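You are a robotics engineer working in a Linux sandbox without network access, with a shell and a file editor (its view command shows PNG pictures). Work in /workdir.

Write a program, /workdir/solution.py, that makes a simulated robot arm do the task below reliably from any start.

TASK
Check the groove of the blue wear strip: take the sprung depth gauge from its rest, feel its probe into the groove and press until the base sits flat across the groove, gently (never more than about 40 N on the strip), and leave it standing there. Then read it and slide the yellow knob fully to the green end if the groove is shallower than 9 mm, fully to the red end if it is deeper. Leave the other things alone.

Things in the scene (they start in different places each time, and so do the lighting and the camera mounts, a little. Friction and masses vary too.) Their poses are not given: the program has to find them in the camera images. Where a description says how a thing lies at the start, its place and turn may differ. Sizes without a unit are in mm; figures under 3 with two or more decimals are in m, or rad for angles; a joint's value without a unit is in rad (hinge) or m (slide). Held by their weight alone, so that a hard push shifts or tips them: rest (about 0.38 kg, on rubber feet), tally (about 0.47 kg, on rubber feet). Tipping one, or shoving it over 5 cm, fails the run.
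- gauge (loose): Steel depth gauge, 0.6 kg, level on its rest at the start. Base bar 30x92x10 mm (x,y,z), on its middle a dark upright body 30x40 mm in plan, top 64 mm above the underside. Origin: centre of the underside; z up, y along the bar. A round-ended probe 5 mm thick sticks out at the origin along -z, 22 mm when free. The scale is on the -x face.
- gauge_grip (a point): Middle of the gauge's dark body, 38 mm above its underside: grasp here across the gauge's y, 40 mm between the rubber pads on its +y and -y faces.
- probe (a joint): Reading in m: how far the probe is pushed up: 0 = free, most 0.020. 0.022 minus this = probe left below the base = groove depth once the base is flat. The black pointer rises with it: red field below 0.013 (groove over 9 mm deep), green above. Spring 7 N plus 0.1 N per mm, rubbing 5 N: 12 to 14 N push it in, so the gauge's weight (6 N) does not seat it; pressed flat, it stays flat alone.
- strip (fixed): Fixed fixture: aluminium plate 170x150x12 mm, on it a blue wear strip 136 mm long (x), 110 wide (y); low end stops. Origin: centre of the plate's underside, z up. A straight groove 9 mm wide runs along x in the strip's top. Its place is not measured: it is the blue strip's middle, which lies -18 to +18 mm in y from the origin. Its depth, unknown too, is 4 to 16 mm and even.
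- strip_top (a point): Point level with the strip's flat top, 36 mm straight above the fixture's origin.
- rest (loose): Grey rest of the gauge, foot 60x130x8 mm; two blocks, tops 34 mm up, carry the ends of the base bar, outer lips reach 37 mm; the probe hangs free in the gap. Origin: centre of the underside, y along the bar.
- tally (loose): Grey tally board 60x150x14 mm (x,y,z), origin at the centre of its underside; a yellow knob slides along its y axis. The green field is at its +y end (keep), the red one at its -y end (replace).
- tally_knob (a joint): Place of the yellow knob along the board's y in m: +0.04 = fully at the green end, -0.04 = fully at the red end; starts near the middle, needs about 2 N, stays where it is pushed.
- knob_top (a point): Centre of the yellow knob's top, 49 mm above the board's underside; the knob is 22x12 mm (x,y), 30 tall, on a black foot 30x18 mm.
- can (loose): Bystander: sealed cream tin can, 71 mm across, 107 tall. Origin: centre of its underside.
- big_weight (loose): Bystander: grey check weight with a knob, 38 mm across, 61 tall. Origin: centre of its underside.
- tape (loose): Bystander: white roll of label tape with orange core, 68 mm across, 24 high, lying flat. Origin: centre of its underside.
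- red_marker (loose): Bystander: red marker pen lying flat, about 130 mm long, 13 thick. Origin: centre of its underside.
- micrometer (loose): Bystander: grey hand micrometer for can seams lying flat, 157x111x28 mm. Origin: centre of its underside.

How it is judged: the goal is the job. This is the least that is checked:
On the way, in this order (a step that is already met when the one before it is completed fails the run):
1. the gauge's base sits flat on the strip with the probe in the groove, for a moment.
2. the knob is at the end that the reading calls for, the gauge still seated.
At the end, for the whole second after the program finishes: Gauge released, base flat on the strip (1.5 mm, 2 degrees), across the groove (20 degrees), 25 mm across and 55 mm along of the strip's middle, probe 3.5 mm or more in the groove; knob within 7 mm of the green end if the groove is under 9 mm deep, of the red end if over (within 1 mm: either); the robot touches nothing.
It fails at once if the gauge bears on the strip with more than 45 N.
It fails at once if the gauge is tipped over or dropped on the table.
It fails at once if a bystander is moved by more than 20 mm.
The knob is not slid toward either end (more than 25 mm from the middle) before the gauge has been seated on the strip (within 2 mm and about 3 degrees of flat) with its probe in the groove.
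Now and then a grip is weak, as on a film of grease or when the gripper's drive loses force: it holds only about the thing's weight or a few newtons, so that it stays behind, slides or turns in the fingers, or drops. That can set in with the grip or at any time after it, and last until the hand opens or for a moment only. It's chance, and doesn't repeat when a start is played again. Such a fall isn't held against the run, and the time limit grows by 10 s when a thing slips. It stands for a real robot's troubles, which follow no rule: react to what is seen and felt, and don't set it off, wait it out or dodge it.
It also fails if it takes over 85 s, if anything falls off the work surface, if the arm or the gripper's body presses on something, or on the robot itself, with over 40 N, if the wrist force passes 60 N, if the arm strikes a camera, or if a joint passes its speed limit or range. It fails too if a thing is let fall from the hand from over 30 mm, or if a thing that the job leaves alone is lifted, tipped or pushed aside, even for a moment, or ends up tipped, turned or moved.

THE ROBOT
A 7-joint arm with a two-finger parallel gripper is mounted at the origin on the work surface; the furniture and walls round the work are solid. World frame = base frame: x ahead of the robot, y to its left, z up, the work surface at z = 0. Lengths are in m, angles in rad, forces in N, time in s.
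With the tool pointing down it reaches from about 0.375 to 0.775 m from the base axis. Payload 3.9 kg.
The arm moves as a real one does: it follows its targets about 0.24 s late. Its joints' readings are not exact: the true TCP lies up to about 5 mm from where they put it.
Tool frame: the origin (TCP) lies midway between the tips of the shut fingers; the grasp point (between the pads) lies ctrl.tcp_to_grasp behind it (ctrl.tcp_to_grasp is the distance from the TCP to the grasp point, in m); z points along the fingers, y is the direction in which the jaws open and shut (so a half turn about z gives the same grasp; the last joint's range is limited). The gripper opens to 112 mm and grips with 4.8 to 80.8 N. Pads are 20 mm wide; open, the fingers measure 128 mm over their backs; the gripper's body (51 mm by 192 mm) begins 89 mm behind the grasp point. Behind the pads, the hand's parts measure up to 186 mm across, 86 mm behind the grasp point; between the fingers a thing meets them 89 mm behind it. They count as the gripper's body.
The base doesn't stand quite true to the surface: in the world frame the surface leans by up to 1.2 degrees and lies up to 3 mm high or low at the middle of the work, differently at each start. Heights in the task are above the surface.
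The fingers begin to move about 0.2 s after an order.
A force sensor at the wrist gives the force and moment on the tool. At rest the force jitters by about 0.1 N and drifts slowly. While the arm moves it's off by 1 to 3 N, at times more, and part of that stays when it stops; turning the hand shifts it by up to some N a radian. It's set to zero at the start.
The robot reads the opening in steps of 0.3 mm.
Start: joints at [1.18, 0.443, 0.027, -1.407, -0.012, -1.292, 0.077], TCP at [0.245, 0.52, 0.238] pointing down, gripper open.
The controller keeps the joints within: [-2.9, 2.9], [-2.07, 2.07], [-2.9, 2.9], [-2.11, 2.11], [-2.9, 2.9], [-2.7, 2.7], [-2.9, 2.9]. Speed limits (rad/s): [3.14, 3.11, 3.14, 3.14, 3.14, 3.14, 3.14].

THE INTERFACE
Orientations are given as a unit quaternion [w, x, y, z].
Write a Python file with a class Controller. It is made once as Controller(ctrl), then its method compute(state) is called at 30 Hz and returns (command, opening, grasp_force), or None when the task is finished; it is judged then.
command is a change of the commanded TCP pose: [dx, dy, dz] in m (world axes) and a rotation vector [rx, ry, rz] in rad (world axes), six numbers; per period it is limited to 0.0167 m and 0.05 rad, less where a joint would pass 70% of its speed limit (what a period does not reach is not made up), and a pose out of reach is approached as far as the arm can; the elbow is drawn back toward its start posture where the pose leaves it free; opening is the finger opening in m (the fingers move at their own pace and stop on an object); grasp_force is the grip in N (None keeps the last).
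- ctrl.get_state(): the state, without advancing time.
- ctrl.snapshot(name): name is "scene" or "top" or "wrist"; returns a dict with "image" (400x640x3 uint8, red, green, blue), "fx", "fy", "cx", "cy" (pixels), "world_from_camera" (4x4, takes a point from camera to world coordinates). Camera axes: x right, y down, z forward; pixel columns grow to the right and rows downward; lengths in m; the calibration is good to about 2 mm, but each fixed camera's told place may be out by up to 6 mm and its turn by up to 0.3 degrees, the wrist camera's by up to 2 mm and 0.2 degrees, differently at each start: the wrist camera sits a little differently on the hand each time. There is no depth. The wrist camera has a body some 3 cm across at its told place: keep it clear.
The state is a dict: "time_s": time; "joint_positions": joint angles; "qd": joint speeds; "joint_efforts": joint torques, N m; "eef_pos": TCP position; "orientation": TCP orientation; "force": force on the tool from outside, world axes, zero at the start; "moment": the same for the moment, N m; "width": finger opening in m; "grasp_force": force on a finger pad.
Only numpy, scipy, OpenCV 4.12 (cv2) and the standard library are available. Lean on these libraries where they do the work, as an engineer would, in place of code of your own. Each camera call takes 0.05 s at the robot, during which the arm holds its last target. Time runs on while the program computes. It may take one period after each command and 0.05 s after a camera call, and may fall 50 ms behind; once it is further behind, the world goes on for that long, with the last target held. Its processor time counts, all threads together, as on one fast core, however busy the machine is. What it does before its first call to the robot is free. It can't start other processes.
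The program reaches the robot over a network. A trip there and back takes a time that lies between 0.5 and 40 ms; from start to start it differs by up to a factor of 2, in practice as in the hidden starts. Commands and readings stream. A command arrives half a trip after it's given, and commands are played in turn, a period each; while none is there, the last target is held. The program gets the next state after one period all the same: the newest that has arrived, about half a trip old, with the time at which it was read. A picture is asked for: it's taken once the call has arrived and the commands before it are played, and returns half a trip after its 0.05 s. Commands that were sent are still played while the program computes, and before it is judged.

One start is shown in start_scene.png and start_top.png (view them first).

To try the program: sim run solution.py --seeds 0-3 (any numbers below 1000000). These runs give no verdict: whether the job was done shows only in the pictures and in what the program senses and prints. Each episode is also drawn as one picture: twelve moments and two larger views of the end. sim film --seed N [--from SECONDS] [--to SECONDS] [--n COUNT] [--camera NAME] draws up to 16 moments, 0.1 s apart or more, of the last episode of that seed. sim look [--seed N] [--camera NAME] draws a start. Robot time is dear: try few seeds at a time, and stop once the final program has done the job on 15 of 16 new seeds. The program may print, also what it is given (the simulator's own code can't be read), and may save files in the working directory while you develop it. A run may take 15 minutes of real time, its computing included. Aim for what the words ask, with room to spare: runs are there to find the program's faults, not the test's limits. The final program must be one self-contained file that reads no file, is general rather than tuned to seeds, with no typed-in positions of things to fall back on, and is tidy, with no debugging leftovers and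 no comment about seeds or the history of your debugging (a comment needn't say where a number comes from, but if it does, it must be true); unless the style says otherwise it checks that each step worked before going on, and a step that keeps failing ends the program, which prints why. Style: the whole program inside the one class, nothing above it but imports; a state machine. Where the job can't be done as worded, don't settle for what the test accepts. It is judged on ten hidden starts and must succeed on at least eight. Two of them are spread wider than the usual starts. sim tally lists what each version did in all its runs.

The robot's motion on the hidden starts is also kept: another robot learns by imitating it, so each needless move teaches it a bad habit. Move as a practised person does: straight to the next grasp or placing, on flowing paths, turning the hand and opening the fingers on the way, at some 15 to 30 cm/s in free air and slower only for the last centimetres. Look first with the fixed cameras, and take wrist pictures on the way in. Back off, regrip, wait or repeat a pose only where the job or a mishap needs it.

View /workdir/start_scene.png

View /workdir/start_top.png

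```bash
cd /workdir; ls -la; sim --help; sim run --help; sim look --help; sim film --help; nproc; python3 -c "import cv2,scipy,numpy;print(cv2.__version__,scipy.__version__,numpy.__version__)"
```

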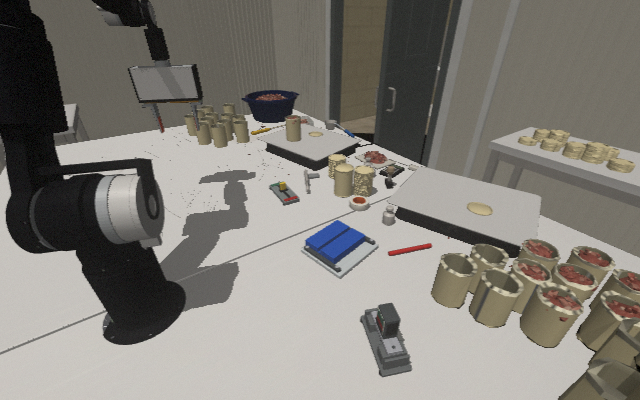

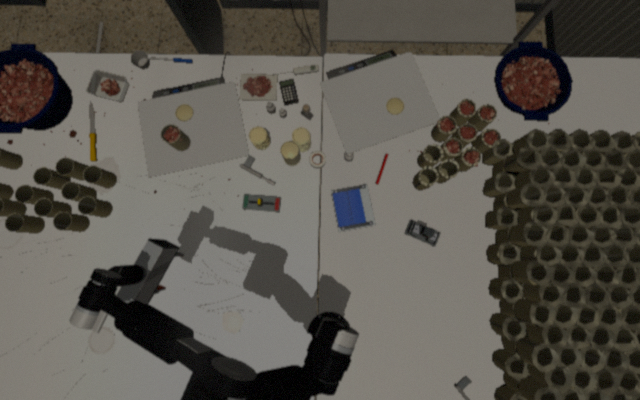

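```text
total 792
drwxr-xr-x  3 agent agent   4096 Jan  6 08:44 .
drwxr-xr-x 23 root  root    4096 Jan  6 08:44 ..
drwxr-xr-x  2 agent agent   4096 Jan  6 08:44 pics
-rw-r--r--  1 agent agent 404423 Jan  1  1970 start_scene.png
-rw-r--r--  1 agent agent 389771 Jan  1  1970 start_top.png
usage: sim [-h] {run,look,film,tally} ...

positional arguments:
  {run,look,film,tally}

options:
  -h, --help            show this help message and exit
usage: sim run [-h] [--seeds SEEDS] [--film] program

positional arguments:
  program

options:
  -h, --help     show this help message and exit
  --seeds SEEDS
  --film
usage: sim look [-h] [--seed SEED] [--camera CAMERA]

options:
  -h, --help       show this help message and exit
  --seed SEED
  --camera CAMERA
usage: sim film [-h] [--seed SEED] [--from START] [--to STOP] [--n N]
                [--camera CAMERA]

options:
  -h, --help       show this help message and exit
  --seed SEED
  --from START
  --to STOP
  --n N
  --camera CAMERA
4
4.12.0 1.16.1 2.3.5
```

```bash
cd /workdir; sim look --seed 1; sim look --seed 1 --camera wrist;  sim look --seed 2 --camera top; ls pics; sim tally
```

```bash
cd /workdir; mkdir -p d; cat > probe0.py <<'E'
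import numpy as np, pickle, time, os, glob
class Controller:
    def __init__(s, ctrl):
        s.c=ctrl
        d={n:ctrl.snapshot(n) for n in ("scene","top","wrist")}
        d['st']=ctrl.get_state(); d['t2g']=ctrl.tcp_to_grasp
        k=len(glob.glob('/workdir/d/s*.pkl'))
        pickle.dump(d,open('/workdir/d/s%d_%d.pkl'%(k,os.getpid()),'wb'))
        np.set_printoptions(precision=4,suppress=True)
        if k<2:
          print(d['st'],d['t2g'],[a for a in dir(ctrl) if a[0]!='_'])
          for n in ("scene","top","wrist"): print(n,{a:b for a,b in d[n].items() if a!='image'})
    def compute(s,st): return None
E
sim run probe0.py --seeds 0-11; ls d pics
```

```text
picture: /workdir/pics/look_1.png
picture: /workdir/pics/look_2.png
picture: /workdir/pics/look_3.png
look_1.png
look_2.png
look_3.png
no runs yet
```

```text
seed 0: ran (1.5 s)
  peaks (forces smoothed over 0.04 s; joint_speed as a share of its limit): {'wrist_N': 0.02, 'joint_speed': 0.0}
seed 1: ran (1.53 s)
  peaks (forces smoothed over 0.04 s; joint_speed as a share of its limit): {'wrist_N': 0.03, 'joint_speed': 0.0}
  printed:
    {'time_s': 0.225, 'joint_positions': array([ 1.1799,  0.4435,  0.0275, -1.408 , -0.0121, -1.2916,  0.077 ]), 'qd': array([-0.    , -0.0003, -0.0004,  0.    , -0.0012, -0.0001,  0.0002]), 'joint_efforts': array([ -0.5578, -32.6894,  -1.6777,  13.0531,  -0.7379,   0.0281,
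             0.0004]), 'eef_pos': array([0.2446, 0.52  , 0.2378]), 'orientation': array([ 0.0003,  0.8443,  0.5359, -0.0006]), 'force': array([-0.0337, -0.0594, -0.019 ]), 'moment': array([ 0.0015,  0.0043, -0.002 ]), 'grasp_force': 0.0, 'width': 0.111972} 0.0115 ['Unreachable', 'get_state', 'snapshot', 'tcp_to_grasp']
    scene {'fx': 290.48536211120563, 'fy': 290.48536211120563, 'cx': 321.19935960578226, 'cy': 199.52221390179255, 'world_from_camera': array([[ 0.8032, -0.3462,  0.4848,  0.1069],
           [-0.5955, -0.4452,  0.6687, -0.567 ],
           [-0.0157, -0.8258, -0.5637,  0.5757],
           [ 0.    ,  0.    ,  0.    ,  1.    ]])}
    top {'fx': 356.81850007760266, 'fy': 356.81850007760266, 'cx': 324.44314854660945, 'cy': 200.18741660238302, 'world_from_camera': array([[-0.0191, -0.9922,  0.1236,  0.3335],
           [-0.9998,  0.0183, -0.0074,  0.0352],
           [ 0.0051, -0.1237, -0.9923,  1.4193],
           [ 0.    ,  0.    ,  0.    ,  1.    ]])}
    wrist {'fx': 284.5284649950417, 'fy': 284.5284649950417, 'cx': 318.04095625169646, 'cy': 199.05815664007878, 'world_from_camera': array([[ 0.9049, -0.4129, -0.1035,  0.2587],
           [-0.4257, -0.878 , -0.2188,  0.5958],
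           [-0.0005,  0.242 , -0.9703,  0.4291],
           [ 0.    ,  0.    ,  0.    ,  1.    ]])}
seed 2: ran (1.52 s)
  peaks (forces smoothed over 0.04 s; joint_speed as a share of its limit): {'wrist_N': 0.03, 'joint_speed': 0.0}
  printed:
    {'time_s': 0.2083, 'joint_positions': array([ 1.1799,  0.4435,  0.0275, -1.408 , -0.0121, -1.2916,  0.077 ]), 'qd': array([ 0.0008,  0.0009,  0.    ,  0.0002, -0.0001,  0.0007,  0.0005]), 'joint_efforts': array([  0.0036, -43.4753,  -1.552 ,  12.9148,  -0.6953,  -0.0367,
            -0.0038]), 'eef_pos': array([0.2446, 0.52  , 0.2378]), 'orientation': array([ 0.0004,  0.8443,  0.5359, -0.0006]), 'force': array([-0.0031, -0.03  ,  0.0056]), 'moment': array([ 0.0013, -0.0041,  0.0034]), 'grasp_force': 0.0, 'width': 0.111972} 0.0115 ['Unreachable', 'get_state', 'snapshot', 'tcp_to_grasp']
    scene {'fx': 290.48536211120563, 'fy': 290.48536211120563, 'cx': 321.19935960578226, 'cy': 199.52221390179255, 'world_from_camera': array([[ 0.8082, -0.3274,  0.4895,  0.0746],
           [-0.5889, -0.4463,  0.6738, -0.5942],
           [-0.0022, -0.8329, -0.5535,  0.5634],
           [ 0.    ,  0.    ,  0.    ,  1.    ]])}
    top {'fx': 356.81850007760266, 'fy': 356.81850007760266, 'cx': 324.44314854660945, 'cy': 200.18741660238302, 'world_from_camera': array([[-0.0291, -0.9862,  0.1629,  0.2912],
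           [-0.9993,  0.0321,  0.0164,  0.0061],
           [-0.0214, -0.1623, -0.9865,  1.4434],
           [ 0.    ,  0.    ,  0.    ,  1.    ]])}
    wrist {'fx': 284.5284649950417, 'fy': 284.5284649950417, 'cx': 318.04095625169646, 'cy': 199.05815664007878, 'world_from_camera': array([[ 0.9049, -0.4129, -0.1035,  0.2588],
           [-0.4257, -0.878 , -0.2188,  0.5958],
           [-0.0005,  0.242 , -0.9703,  0.4291],
           [ 0.    ,  0.    ,  0.    ,  1.    ]])}
seed 3: ran (1.53 s)
  peaks (forces smoothed over 0.04 s; joint_speed as a share of its limit): {'wrist_N': 0.14, 'joint_speed': 0.0}
seed 4: ran (1.52 s)
  peaks (forces smoothed over 0.04 s; joint_speed as a share of its limit): {'wrist_N': 0.15, 'joint_speed': 0.0}
seed 5: ran (1.54 s)
  peaks (forces smoothed over 0.04 s; joint_speed as a share of its limit): {'wrist_N': 0.15, 'joint_speed': 0.0}
seed 6: ran (1.51 s)
  peaks (forces smoothed over 0.04 s; joint_speed as a share of its limit): {'wrist_N': 0.02, 'joint_speed': 0.0}
seed 7: ran (1.52 s)
  peaks (forces smoothed over 0.04 s; joint_speed as a share of its limit): {'wrist_N': 0.03, 'joint_speed': 0.0}
seed 8: ran (1.52 s)
  peaks (forces smoothed over 0.04 s; joint_speed as a share of its limit): {'wrist_N': 0.02, 'joint_speed': 0.0}
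seed 9: ran (1.5 s)
  peaks (forces smoothed over 0.04 s; joint_speed as a share of its limit): {'wrist_N': 0.15, 'joint_speed': 0.0}
seed 10: ran (1.51 s)
  peaks (forces smoothed over 0.04 s; joint_speed as a share of its limit): {'wrist_N': 0.03, 'joint_speed': 0.0}
seed 11: ran (1.52 s)
  peaks (forces smoothed over 0.04 s; joint_speed as a share of its limit): {'wrist_N': 0.15, 'joint_speed': 0.0}
12 run
d:
s0_917.pkl
s10_982.pkl
s11_988.pkl
s1_913.pkl
s2_918.pkl
s3_914.pkl
s4_946.pkl
s5_949.pkl
s6_952.pkl
s7_955.pkl
s8_985.pkl
s9_979.pkl

pics:
look_1.png
look_2.png
look_3.png
```

```bash
cd /workdir; cat > v0.py <<'E'
import pickle,glob,cv2,numpy as np
fs=sorted(glob.glob('d/s*.pkl'),key=lambda f:int(f[3:].split('_')[0]))
D=[pickle.load(open(f,'rb')) for f in fs]
T=[cv2.resize(d['top']['image'][100:320,170:500,::-1],None,fx=2,fy=2,interpolation=cv2.INTER_CUBIC) for d in D]
cv2.imwrite('pics/a.png',np.vstack([np.hstack(T[i:i+3]) for i in range(0,12,3)]))
T=[d['scene']['image'][:,:,::-1] for d in D]
cv2.imwrite('pics/b.png',np.vstack([np.hstack(T[i:i+3]) for i in range(0,12,3)]))
E
python3 v0.py
```

View /workdir/pics/a.png

View /workdir/pics/b.png

View /workdir/pics/look_2.png

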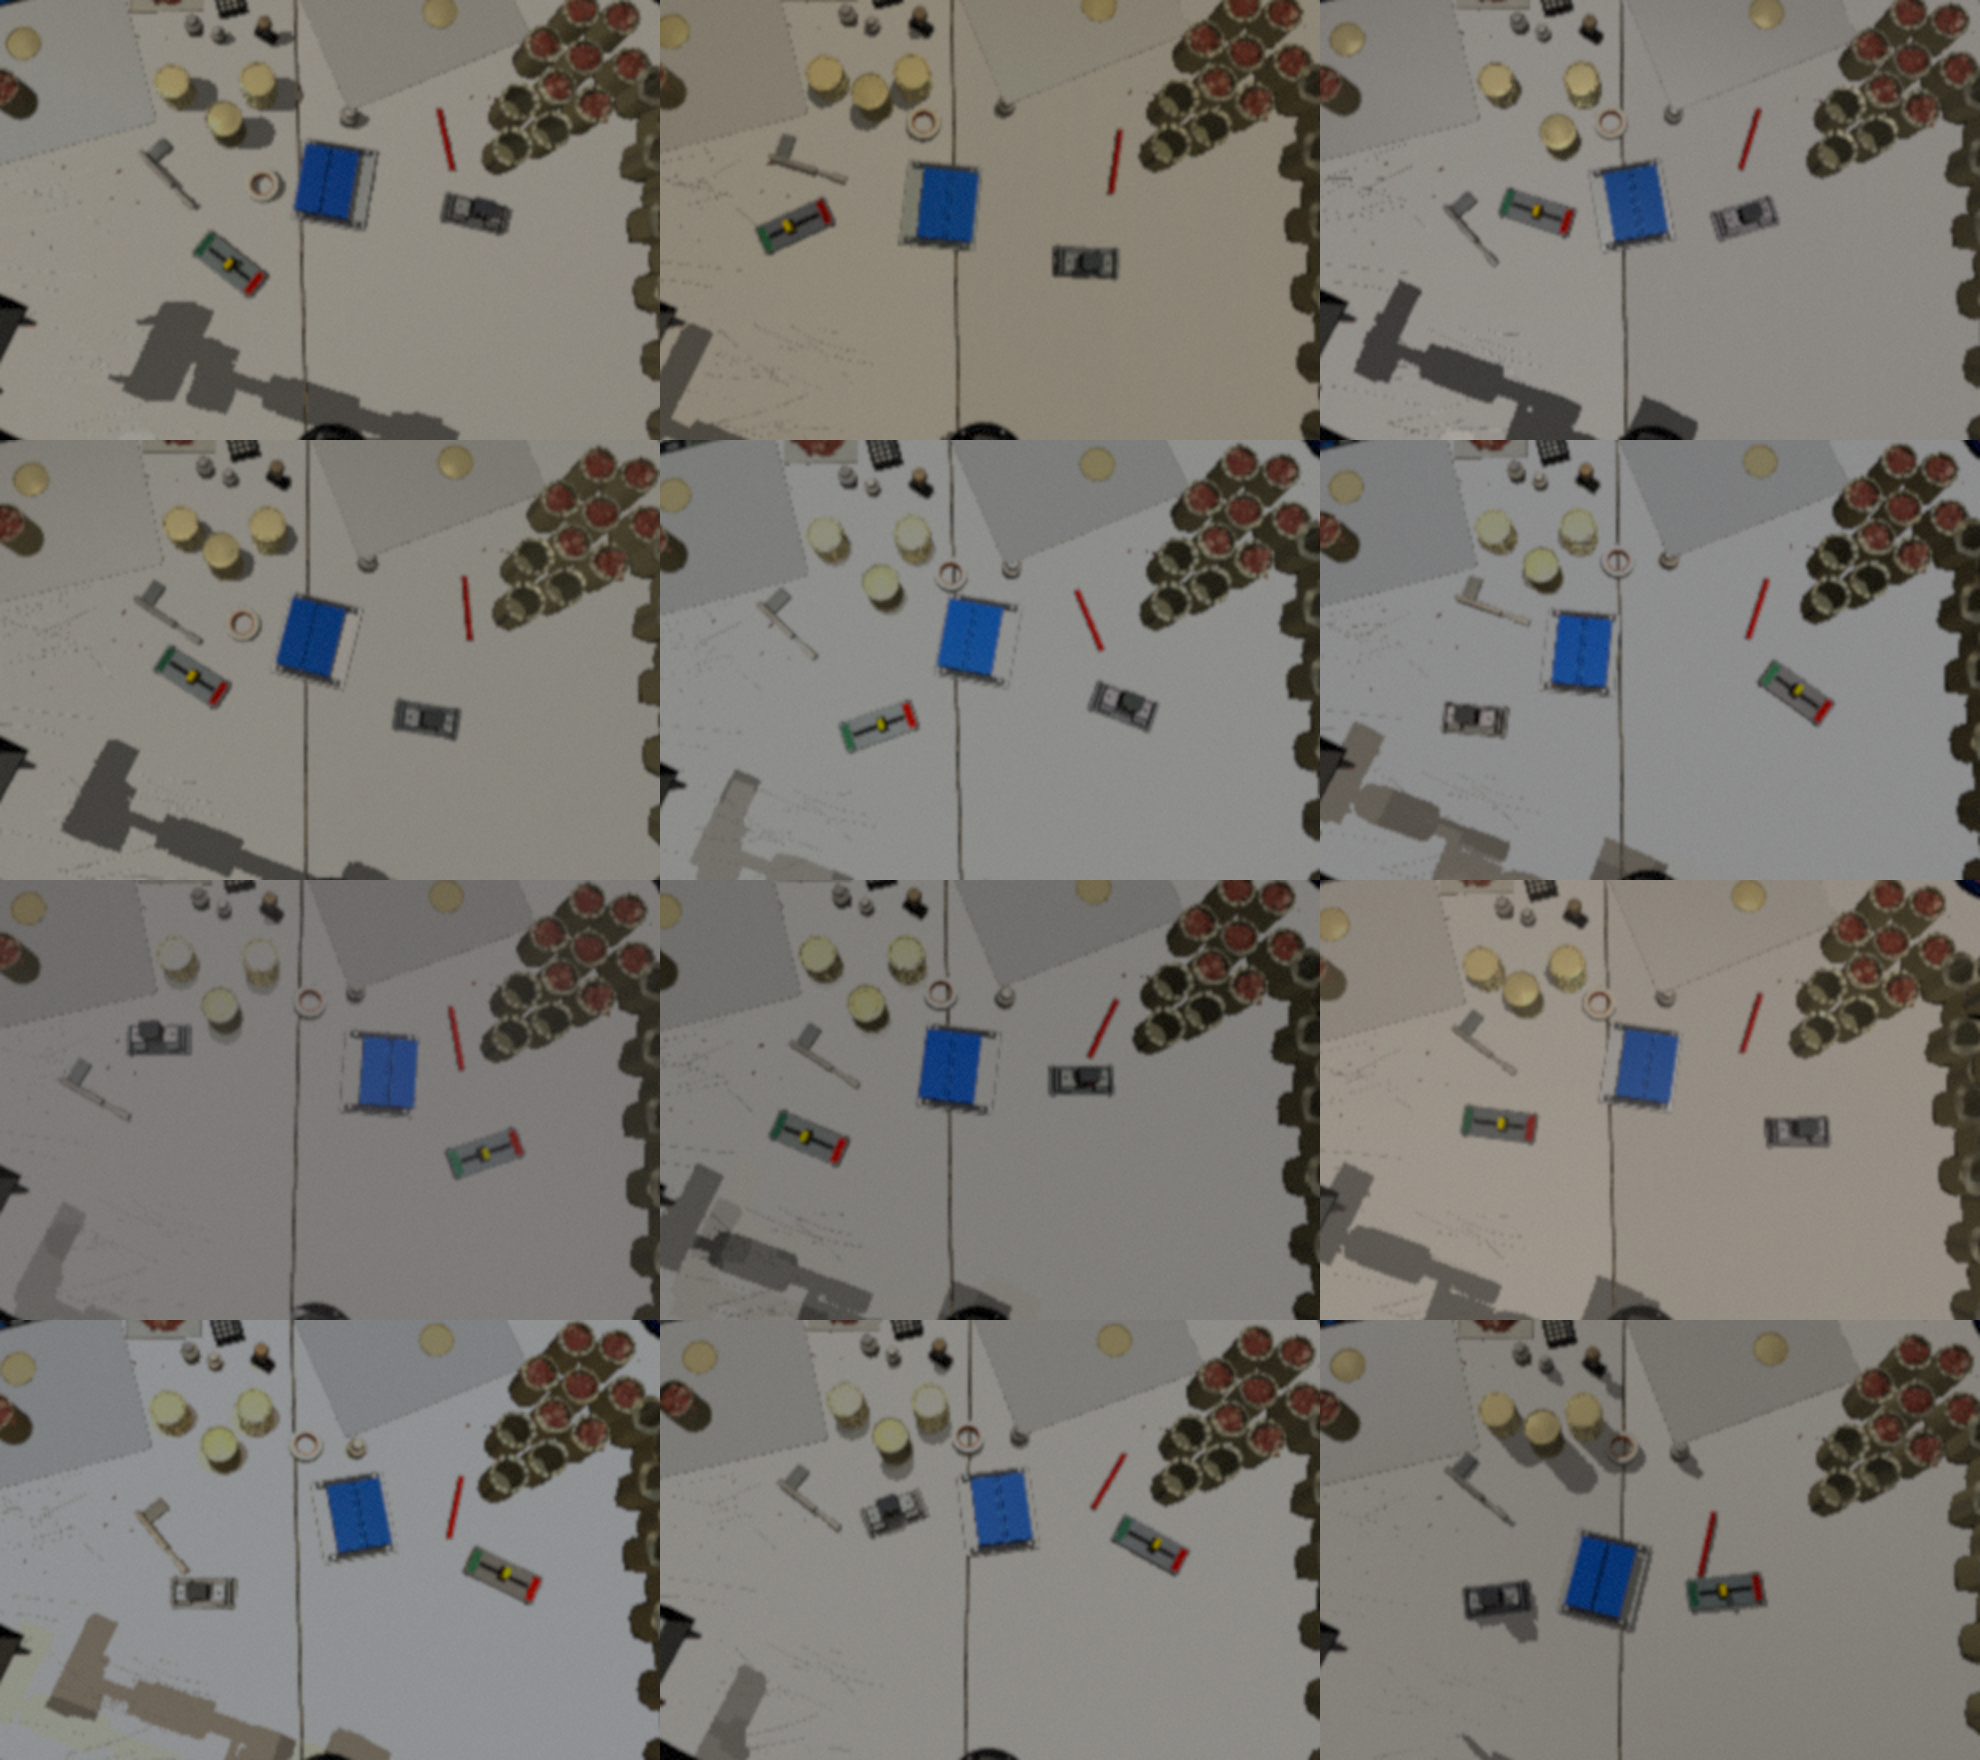

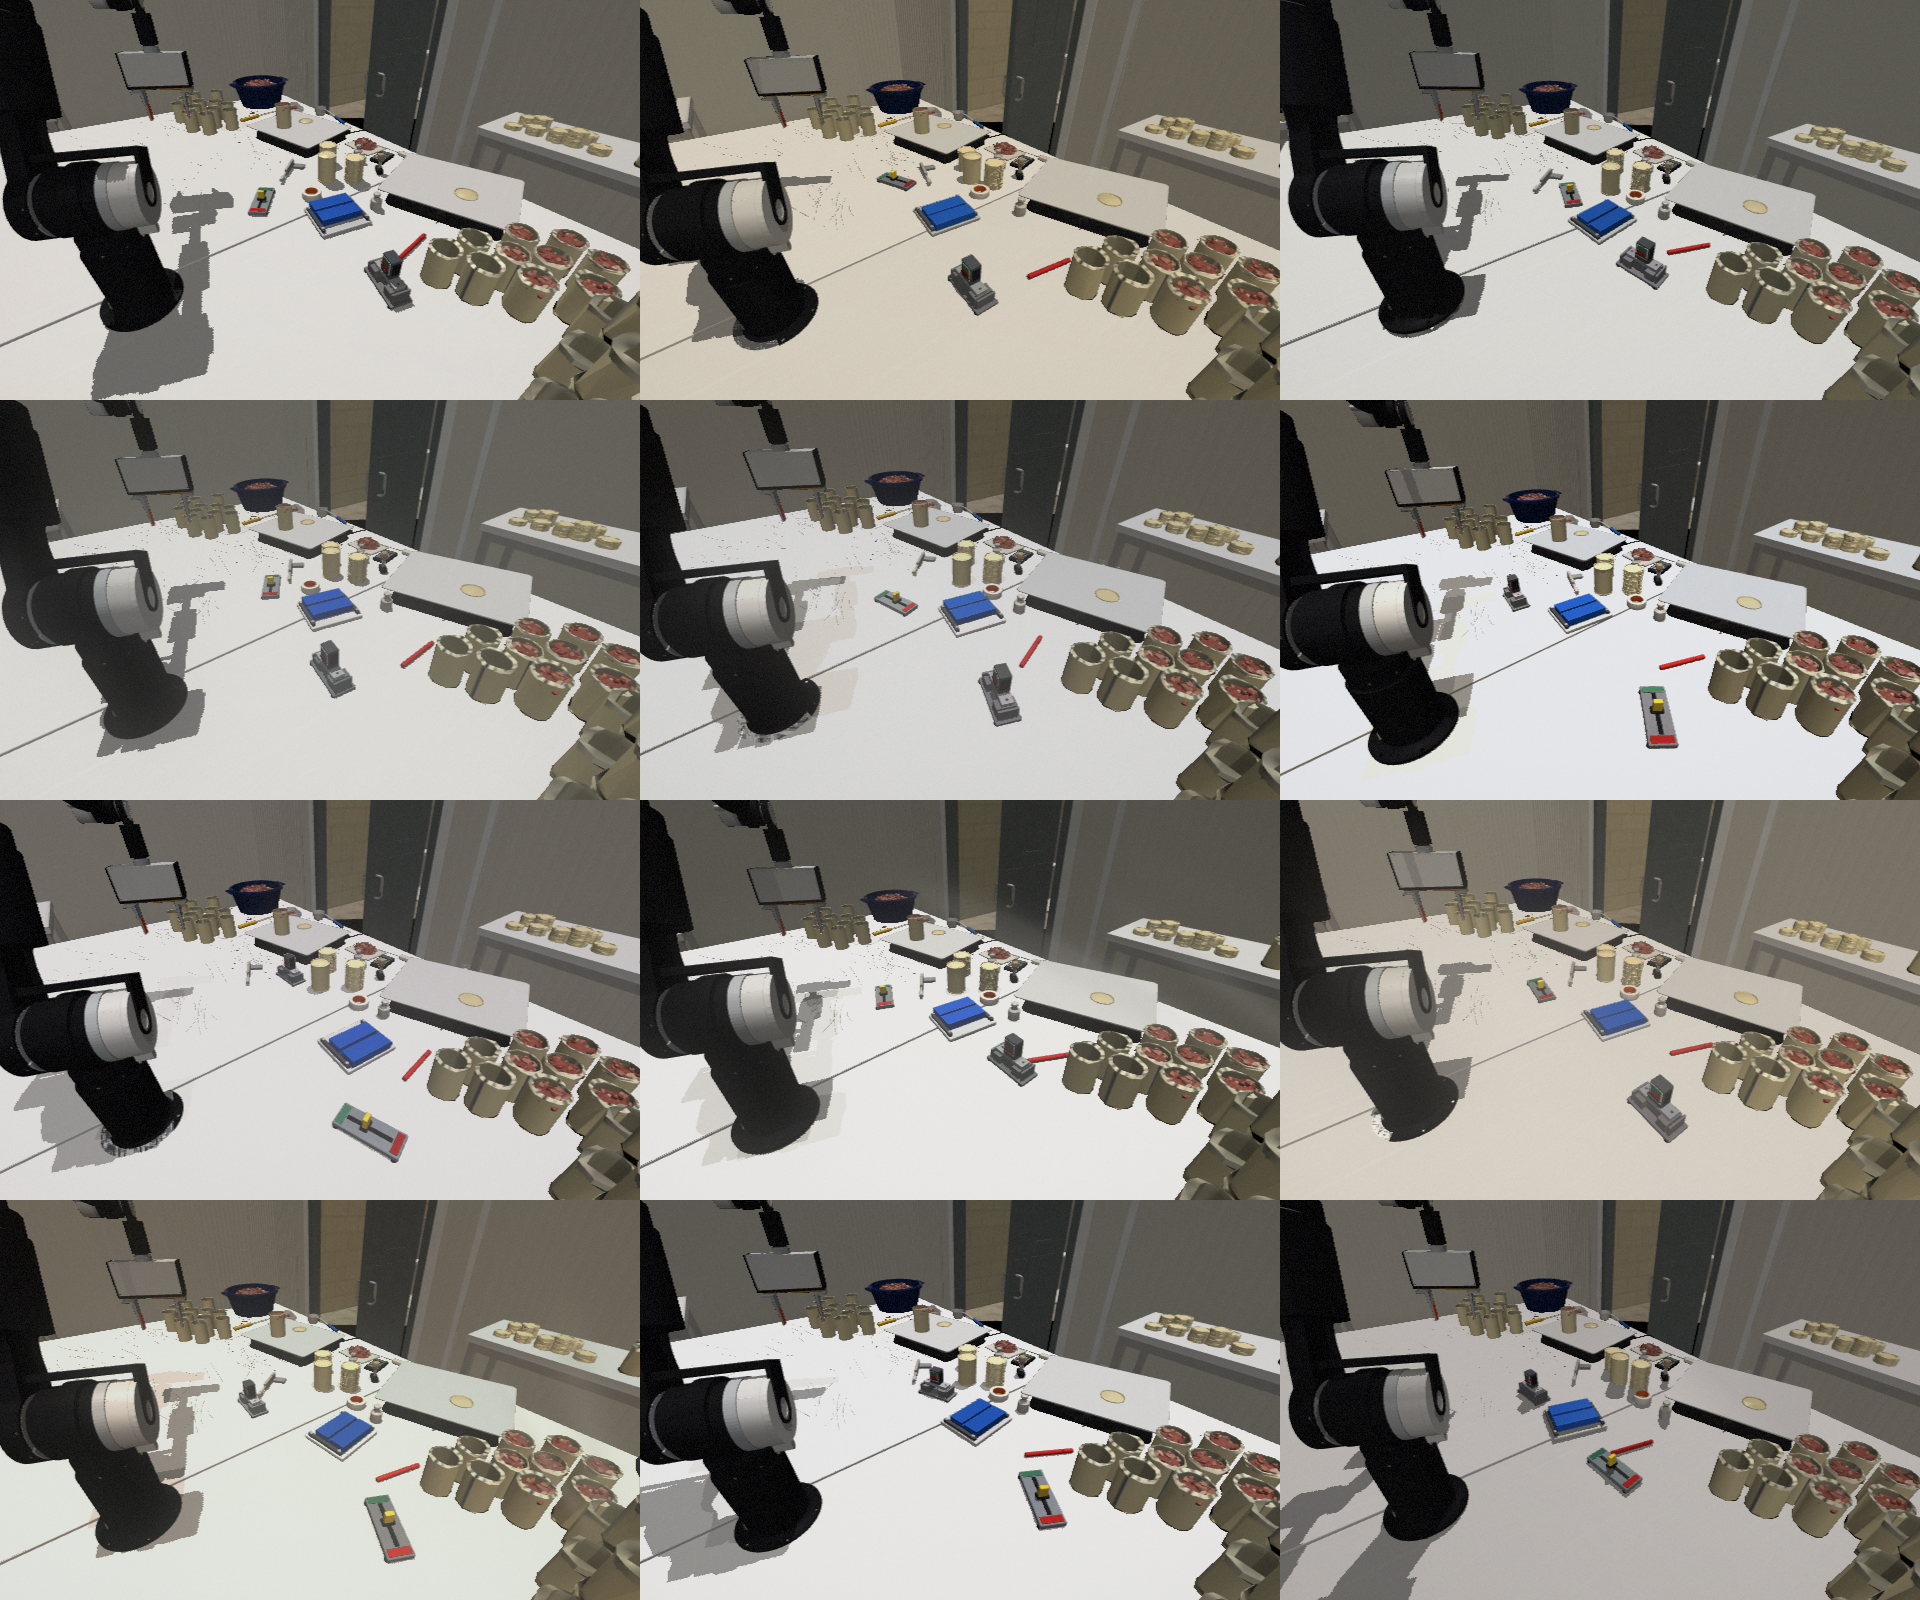

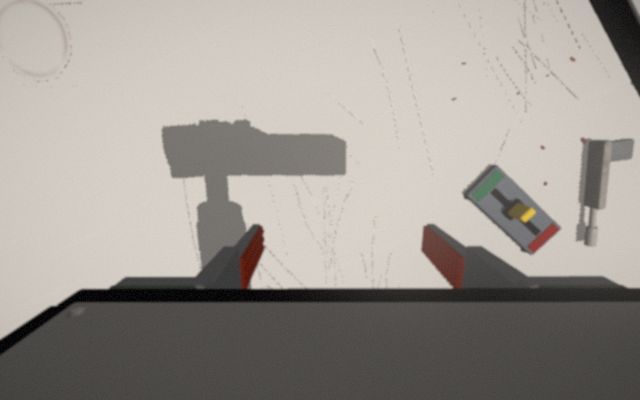

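```bash
cd /workdir; cat > v1.py <<'E'
import pickle,glob,cv2,numpy as np
fs=sorted(glob.glob('d/s*.pkl'),key=lambda f:int(f[3:].split('_')[0]))
D=[pickle.load(open(f,'rb')) for f in fs]
def proj(s,P):
    T=s['world_from_camera'];q=(P-T[:3,3])@T[:3,:3]
    return np.stack([s['fx']*q[...,0]/q[...,2]+s['cx'],s['fy']*q[...,1]/q[...,2]+s['cy']],-1)
out=[];out2=[]
for d in D:
    s=d['top']; xs=np.arange(.25,.9,.002);ys=np.arange(-.6,.6,.002)
    P=np.stack(list(np.meshgrid(xs,ys,indexing='ij'))+[np.full((len(xs),len(ys)),.03)],-1)
    im=cv2.remap(s['image'],proj(s,P).astype(np.float32),None,cv2.INTER_LINEAR).astype(np.float32)
    w=np.median(im.reshape(-1,3),0); im/=w
    g=im.mean(2); ch=im.max(2)-im.min(2)
    m=((g<.75)&(ch<.15)).astype(np.uint8)
    m=cv2.morphologyEx(m,cv2.MORPH_CLOSE,np.ones((7,7)))
    m=cv2.morphologyEx(m,cv2.MORPH_OPEN,np.ones((9,9)))
    o=np.clip(im*200,0,255).astype(np.uint8)[:,:,::-1].copy()
    for c in cv2.findContours(m,cv2.RETR_EXTERNAL,cv2.CHAIN_APPROX_NONE)[0]:
        (u,v),(a,b),an=cv2.minAreaRect(c)
        if 25<min(a,b)<45 and 55<max(a,b)<80:
            print(len(out),round(.25+v*.002,3),round(-.6+u*.002,3),round(a*2),round(b*2),round(an),round(cv2.contourArea(c)/a/b,2))
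            cv2.drawContours(o,[c],0,(0,255,0))
            out2.append(cv2.resize(cv2.getRectSubPix(np.clip(im*200,0,255).astype(np.uint8)[:,:,::-1],(100,70),(u,v)),None,fx=4,fy=4))
    out.append(o)
cv2.imwrite('pics/a.png',np.vstack([np.hstack(out[i:i+3]) for i in range(0,12,3)]))
E
python3 v1.py
```

View /workdir/pics/a.png

```text
0 0.49 -0.301 136 66 14 0.87
0 0.413 0.199 127 64 38 0.86
0 0.291 0.29 82 132 90 0.81
1 0.696 0.201 57 122 62 0.55
1 0.46 0.374 62 128 66 0.75
1 0.382 -0.197 130 62 4 0.93
2 0.504 0.223 125 59 17 0.73
2 0.483 -0.198 59 127 75 0.9
2 0.302 0.494 66 133 21 0.71
3 0.387 -0.185 128 62 8 0.9
4 0.409 -0.274 127 63 22 0.79
5 0.426 -0.292 129 61 37 0.78
5 0.312 0.561 124 74 90 0.73
6 0.601 0.327 70 126 90 0.77
7 0.516 -0.212 56 128 90 0.99
8 0.447 0.281 127 59 8 0.8
8 0.413 -0.321 126 58 0 0.96
8 0.31 0.563 120 70 90 0.75
9 0.421 -0.351 130 63 27 0.76
9 0.3 0.451 71 118 13 0.62
10 0.549 0.199 76 122 70 0.62
10 0.491 -0.307 134 63 30 0.8
11 0.4 -0.146 71 125 88 0.76
```

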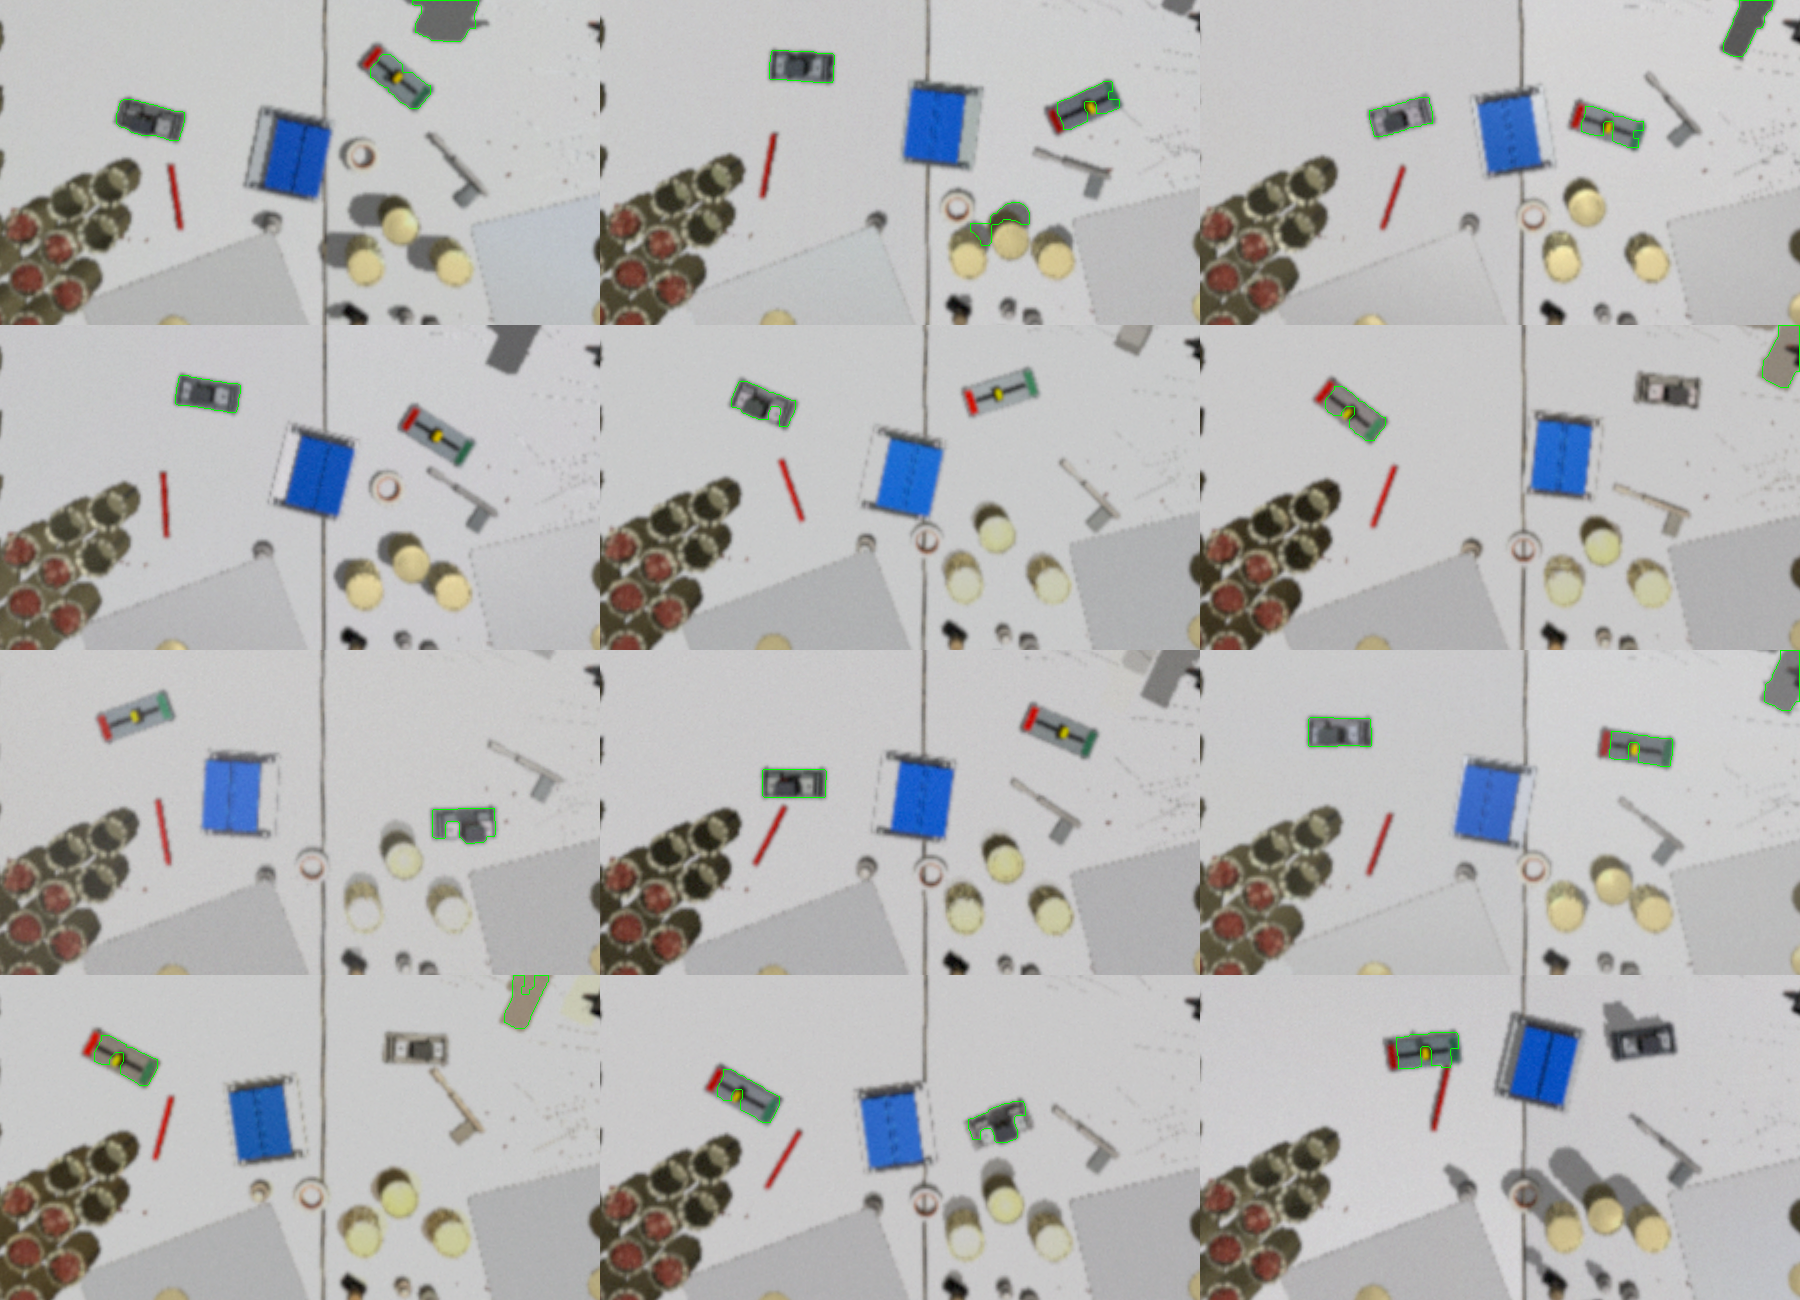

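```bash
cd /workdir; python3 - <<'E'
import pickle,glob
for f in sorted(glob.glob('d/s?_*.pkl'))[:4]: print(f,pickle.load(open(f,'rb'))['scene']['world_from_camera'][:3,3])
E
cat > probe1.py <<'E'
import numpy as np, pickle
from scipy.spatial.transform import Rotation as R
class Controller:
    def __init__(s, ctrl):
        s.c=ctrl; st=ctrl.get_state(); s.p=st['eef_pos'].copy(); s.r=R.from_quat(st['orientation'],scalar_first=True)
        s.log=[]; s.pics=[]; s.g=s.run(); s.w=.112
    def down(s,yaw,pitch=0): return R.from_euler('z',yaw,degrees=True)*R.from_euler('y',-pitch,degrees=True)*R.from_euler('x',np.pi)
    def go(s,p,r,T):
        p0,r0=s.p.copy(),s.r; rv=(r*r0.inv()).as_rotvec(); n=int(T*30); a0=0
        for i in range(1,n+1):
            t=i/n;a=t**3*(10-15*t+6*t*t)
            d=(np.array(p)-p0)*(a-a0); s.p=s.p+d; s.r=R.from_rotvec(rv*(a-a0))*s.r
            yield np.r_[d,rv*(a-a0)]; a0=a
        for i in range(18): yield np.zeros(6)
        s.pics.append((s.c.snapshot('wrist'),s.st))
        print(np.round(s.st['eef_pos']-s.p,4),np.round(s.st['joint_positions'],2),np.round(s.st['force'],2),np.round(s.st['moment'],2))
    def run(s):
        G=np.array([.382,-.197,0]);S=np.array([.5,.0,0])
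        yield from s.go(S+[0,0,.2],s.down(0),2.8)
        yield from s.go(G+[0,0,.2],s.down(-4),1.5)
        yield from s.go(G+[0,0,.12],s.down(-4),.8)
        yield from s.go(G+[0.03,-.08,.13],s.down(-4,25),1.2)
        yield from s.go(G+[-.1,0,.12],s.down(-4,35),1.2)
        yield from s.go(G+[.13,-.03,.1],s.down(86),2)
        yield from s.go(G+[-.05,0,.13],s.down(86),1.5)
    def compute(s,st):
        s.st=st; s.log.append((st,s.p.copy(),s.r.as_quat()))
        try: return next(s.g),s.w,None
        except StopIteration:
            pickle.dump((s.log,s.pics),open('/workdir/d/e1.pkl','wb'))
E
```

```text
d/s0_917.pkl [ 0.07460246 -0.5941733   0.56342718]
d/s1_913.pkl [ 0.10691495 -0.5669723   0.57571496]
d/s2_918.pkl [ 0.07483471 -0.57789184  0.56378532]
d/s3_914.pkl [ 0.08146562 -0.59227128  0.56154308]
```

```bash
cd /workdir; sim run probe1.py --seeds 1; python3 - <<'E'
import pickle,cv2,numpy as np
log,pics=pickle.load(open('d/e1.pkl','rb'))
T=[p[0]['image'][:,:,::-1] for p in pics]; T+=[T[0]*0]*(9-len(T))
cv2.imwrite('pics/a.png',np.vstack([np.hstack(T[i:i+3]) for i in range(0,9,3)]))
E
python3 -c "import matplotlib; print(matplotlib.__version__)"
```

View /workdir/pics/a.png

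```text
seed 1: stopped at 12.17 s: the force at the wrist passed 60 N (12.17 s)
  peaks (forces smoothed over 0.04 s; joint_speed as a share of its limit): {'wrist_N': 62.08, 'joint_speed': 0.65}
  printed:
    [ 0.0015  0.0007 -0.0009] [ 0.28  0.39 -0.27 -1.63  0.11 -1.14 -0.02] [-0.46  0.05 -0.18] [-0.    0.02  0.  ]
    [0.0002 0.0003 0.0006] [-0.15  0.25 -0.28 -1.82  0.08 -1.08 -0.39] [-0.13  0.29  0.3 ] [ 0.    0.01 -0.  ]
    [0.0003 0.0002 0.0011] [-0.2   0.34 -0.23 -1.94  0.1  -0.87 -0.41] [ 0.07  0.06 -0.09] [ 0.    0.02 -0.  ]
    [0.0002 0.0006 0.0004] [-0.6   0.25 -0.12 -2.07  0.58 -0.54 -1.11] [-0.73  0.19 -0.17] [0.04 0.47 0.  ]
    [ 0.0416 -0.0346 -0.0129] [-0.06  1.01 -1.43 -2.11  1.53 -1.47 -2.01] [-0.48  0.18 -0.21] [-0.04  0.51 -0.  ]
seed 1 drawn, picture: /workdir/pics/film_13_1.png
1 run
Traceback (most recent call last):
  File "<stdin>", line 2, in <module>
FileNotFoundError: [Errno 2] No such file or directory: 'd/e1.pkl'
Traceback (most recent call last):
  File "<string>", line 1, in <module>
    import matplotlib; print(matplotlib.__version__)
    ^^^^^^^^^^^^^^^^^
ModuleNotFoundError: No module named 'matplotlib'
```

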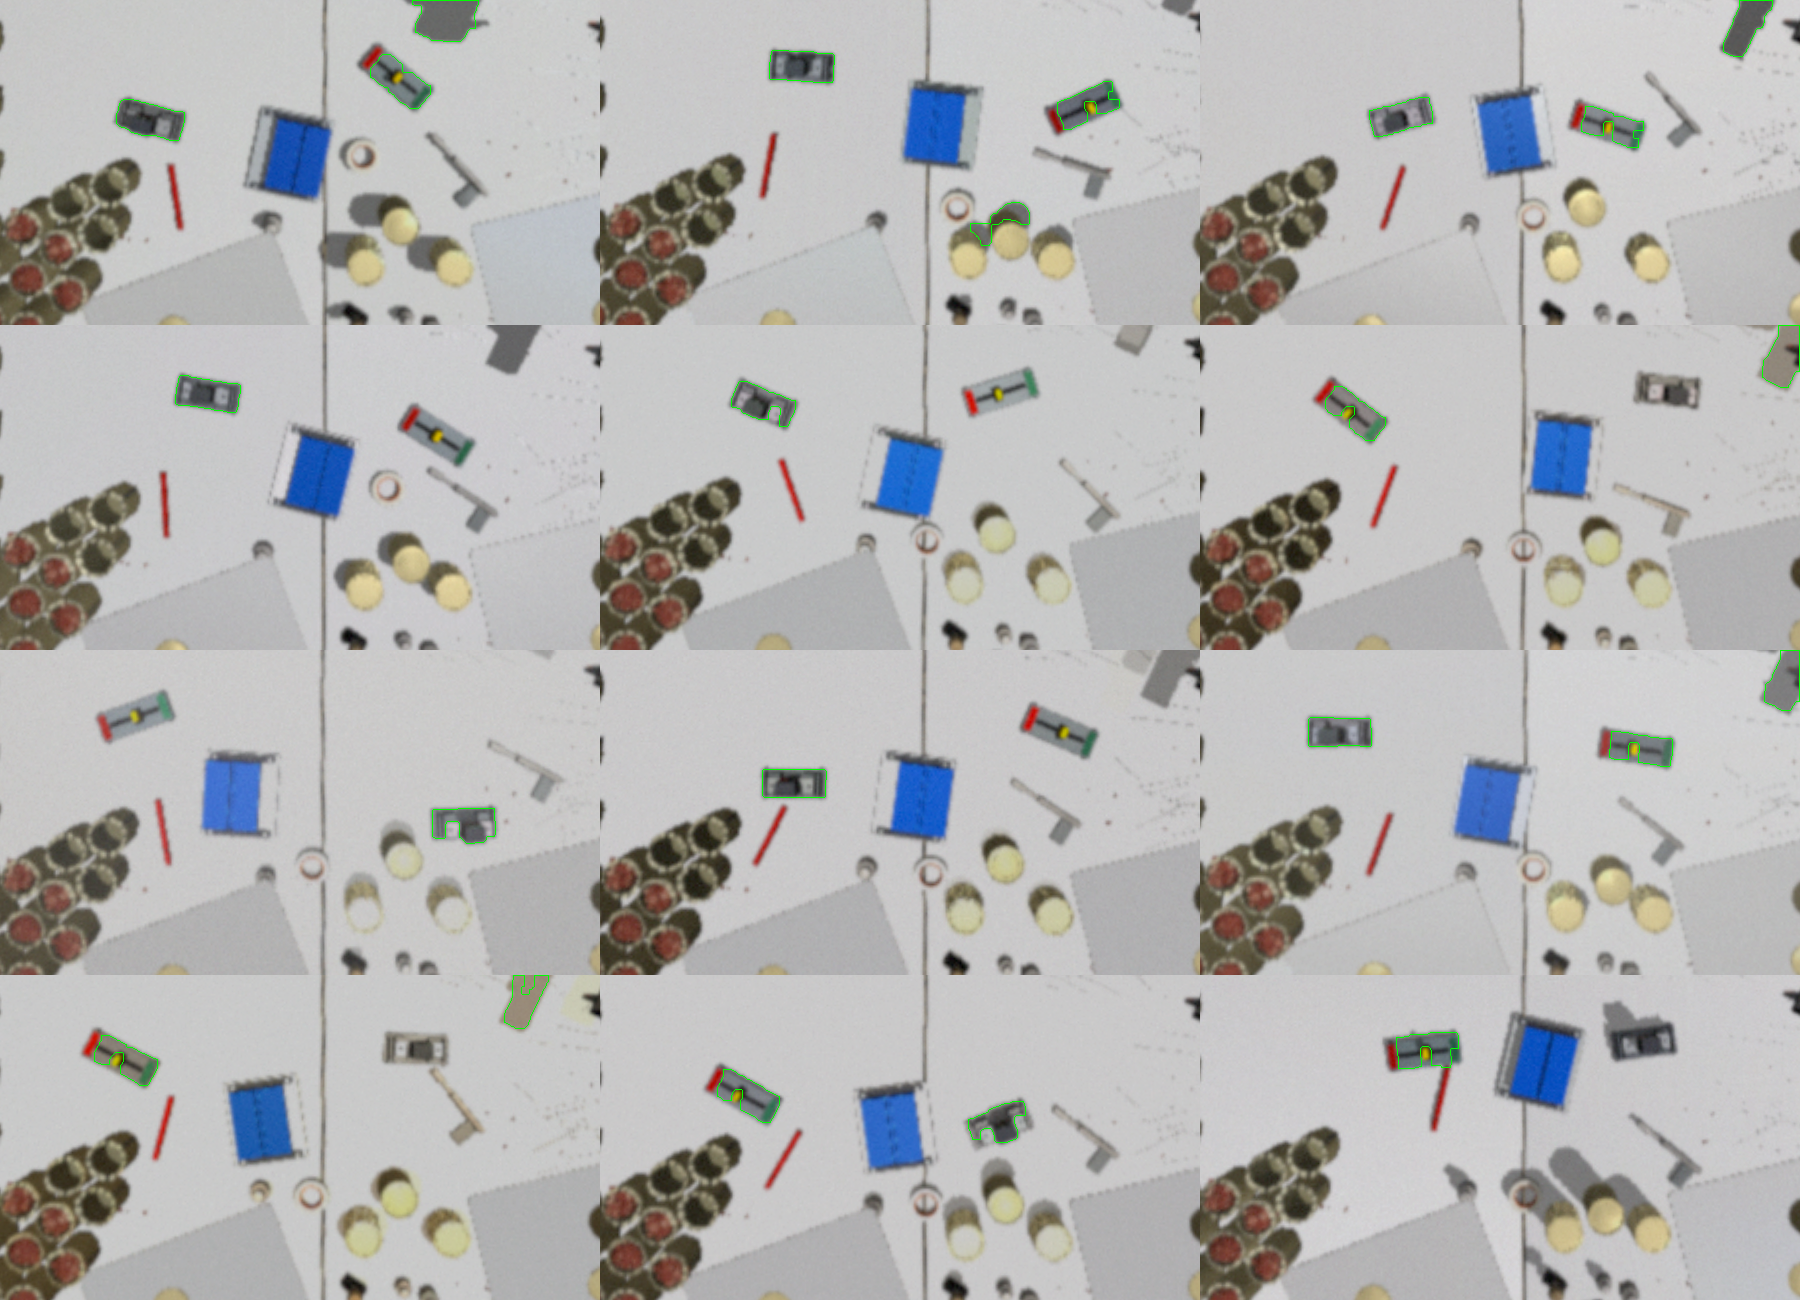

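View /workdir/pics/film_13_1.png

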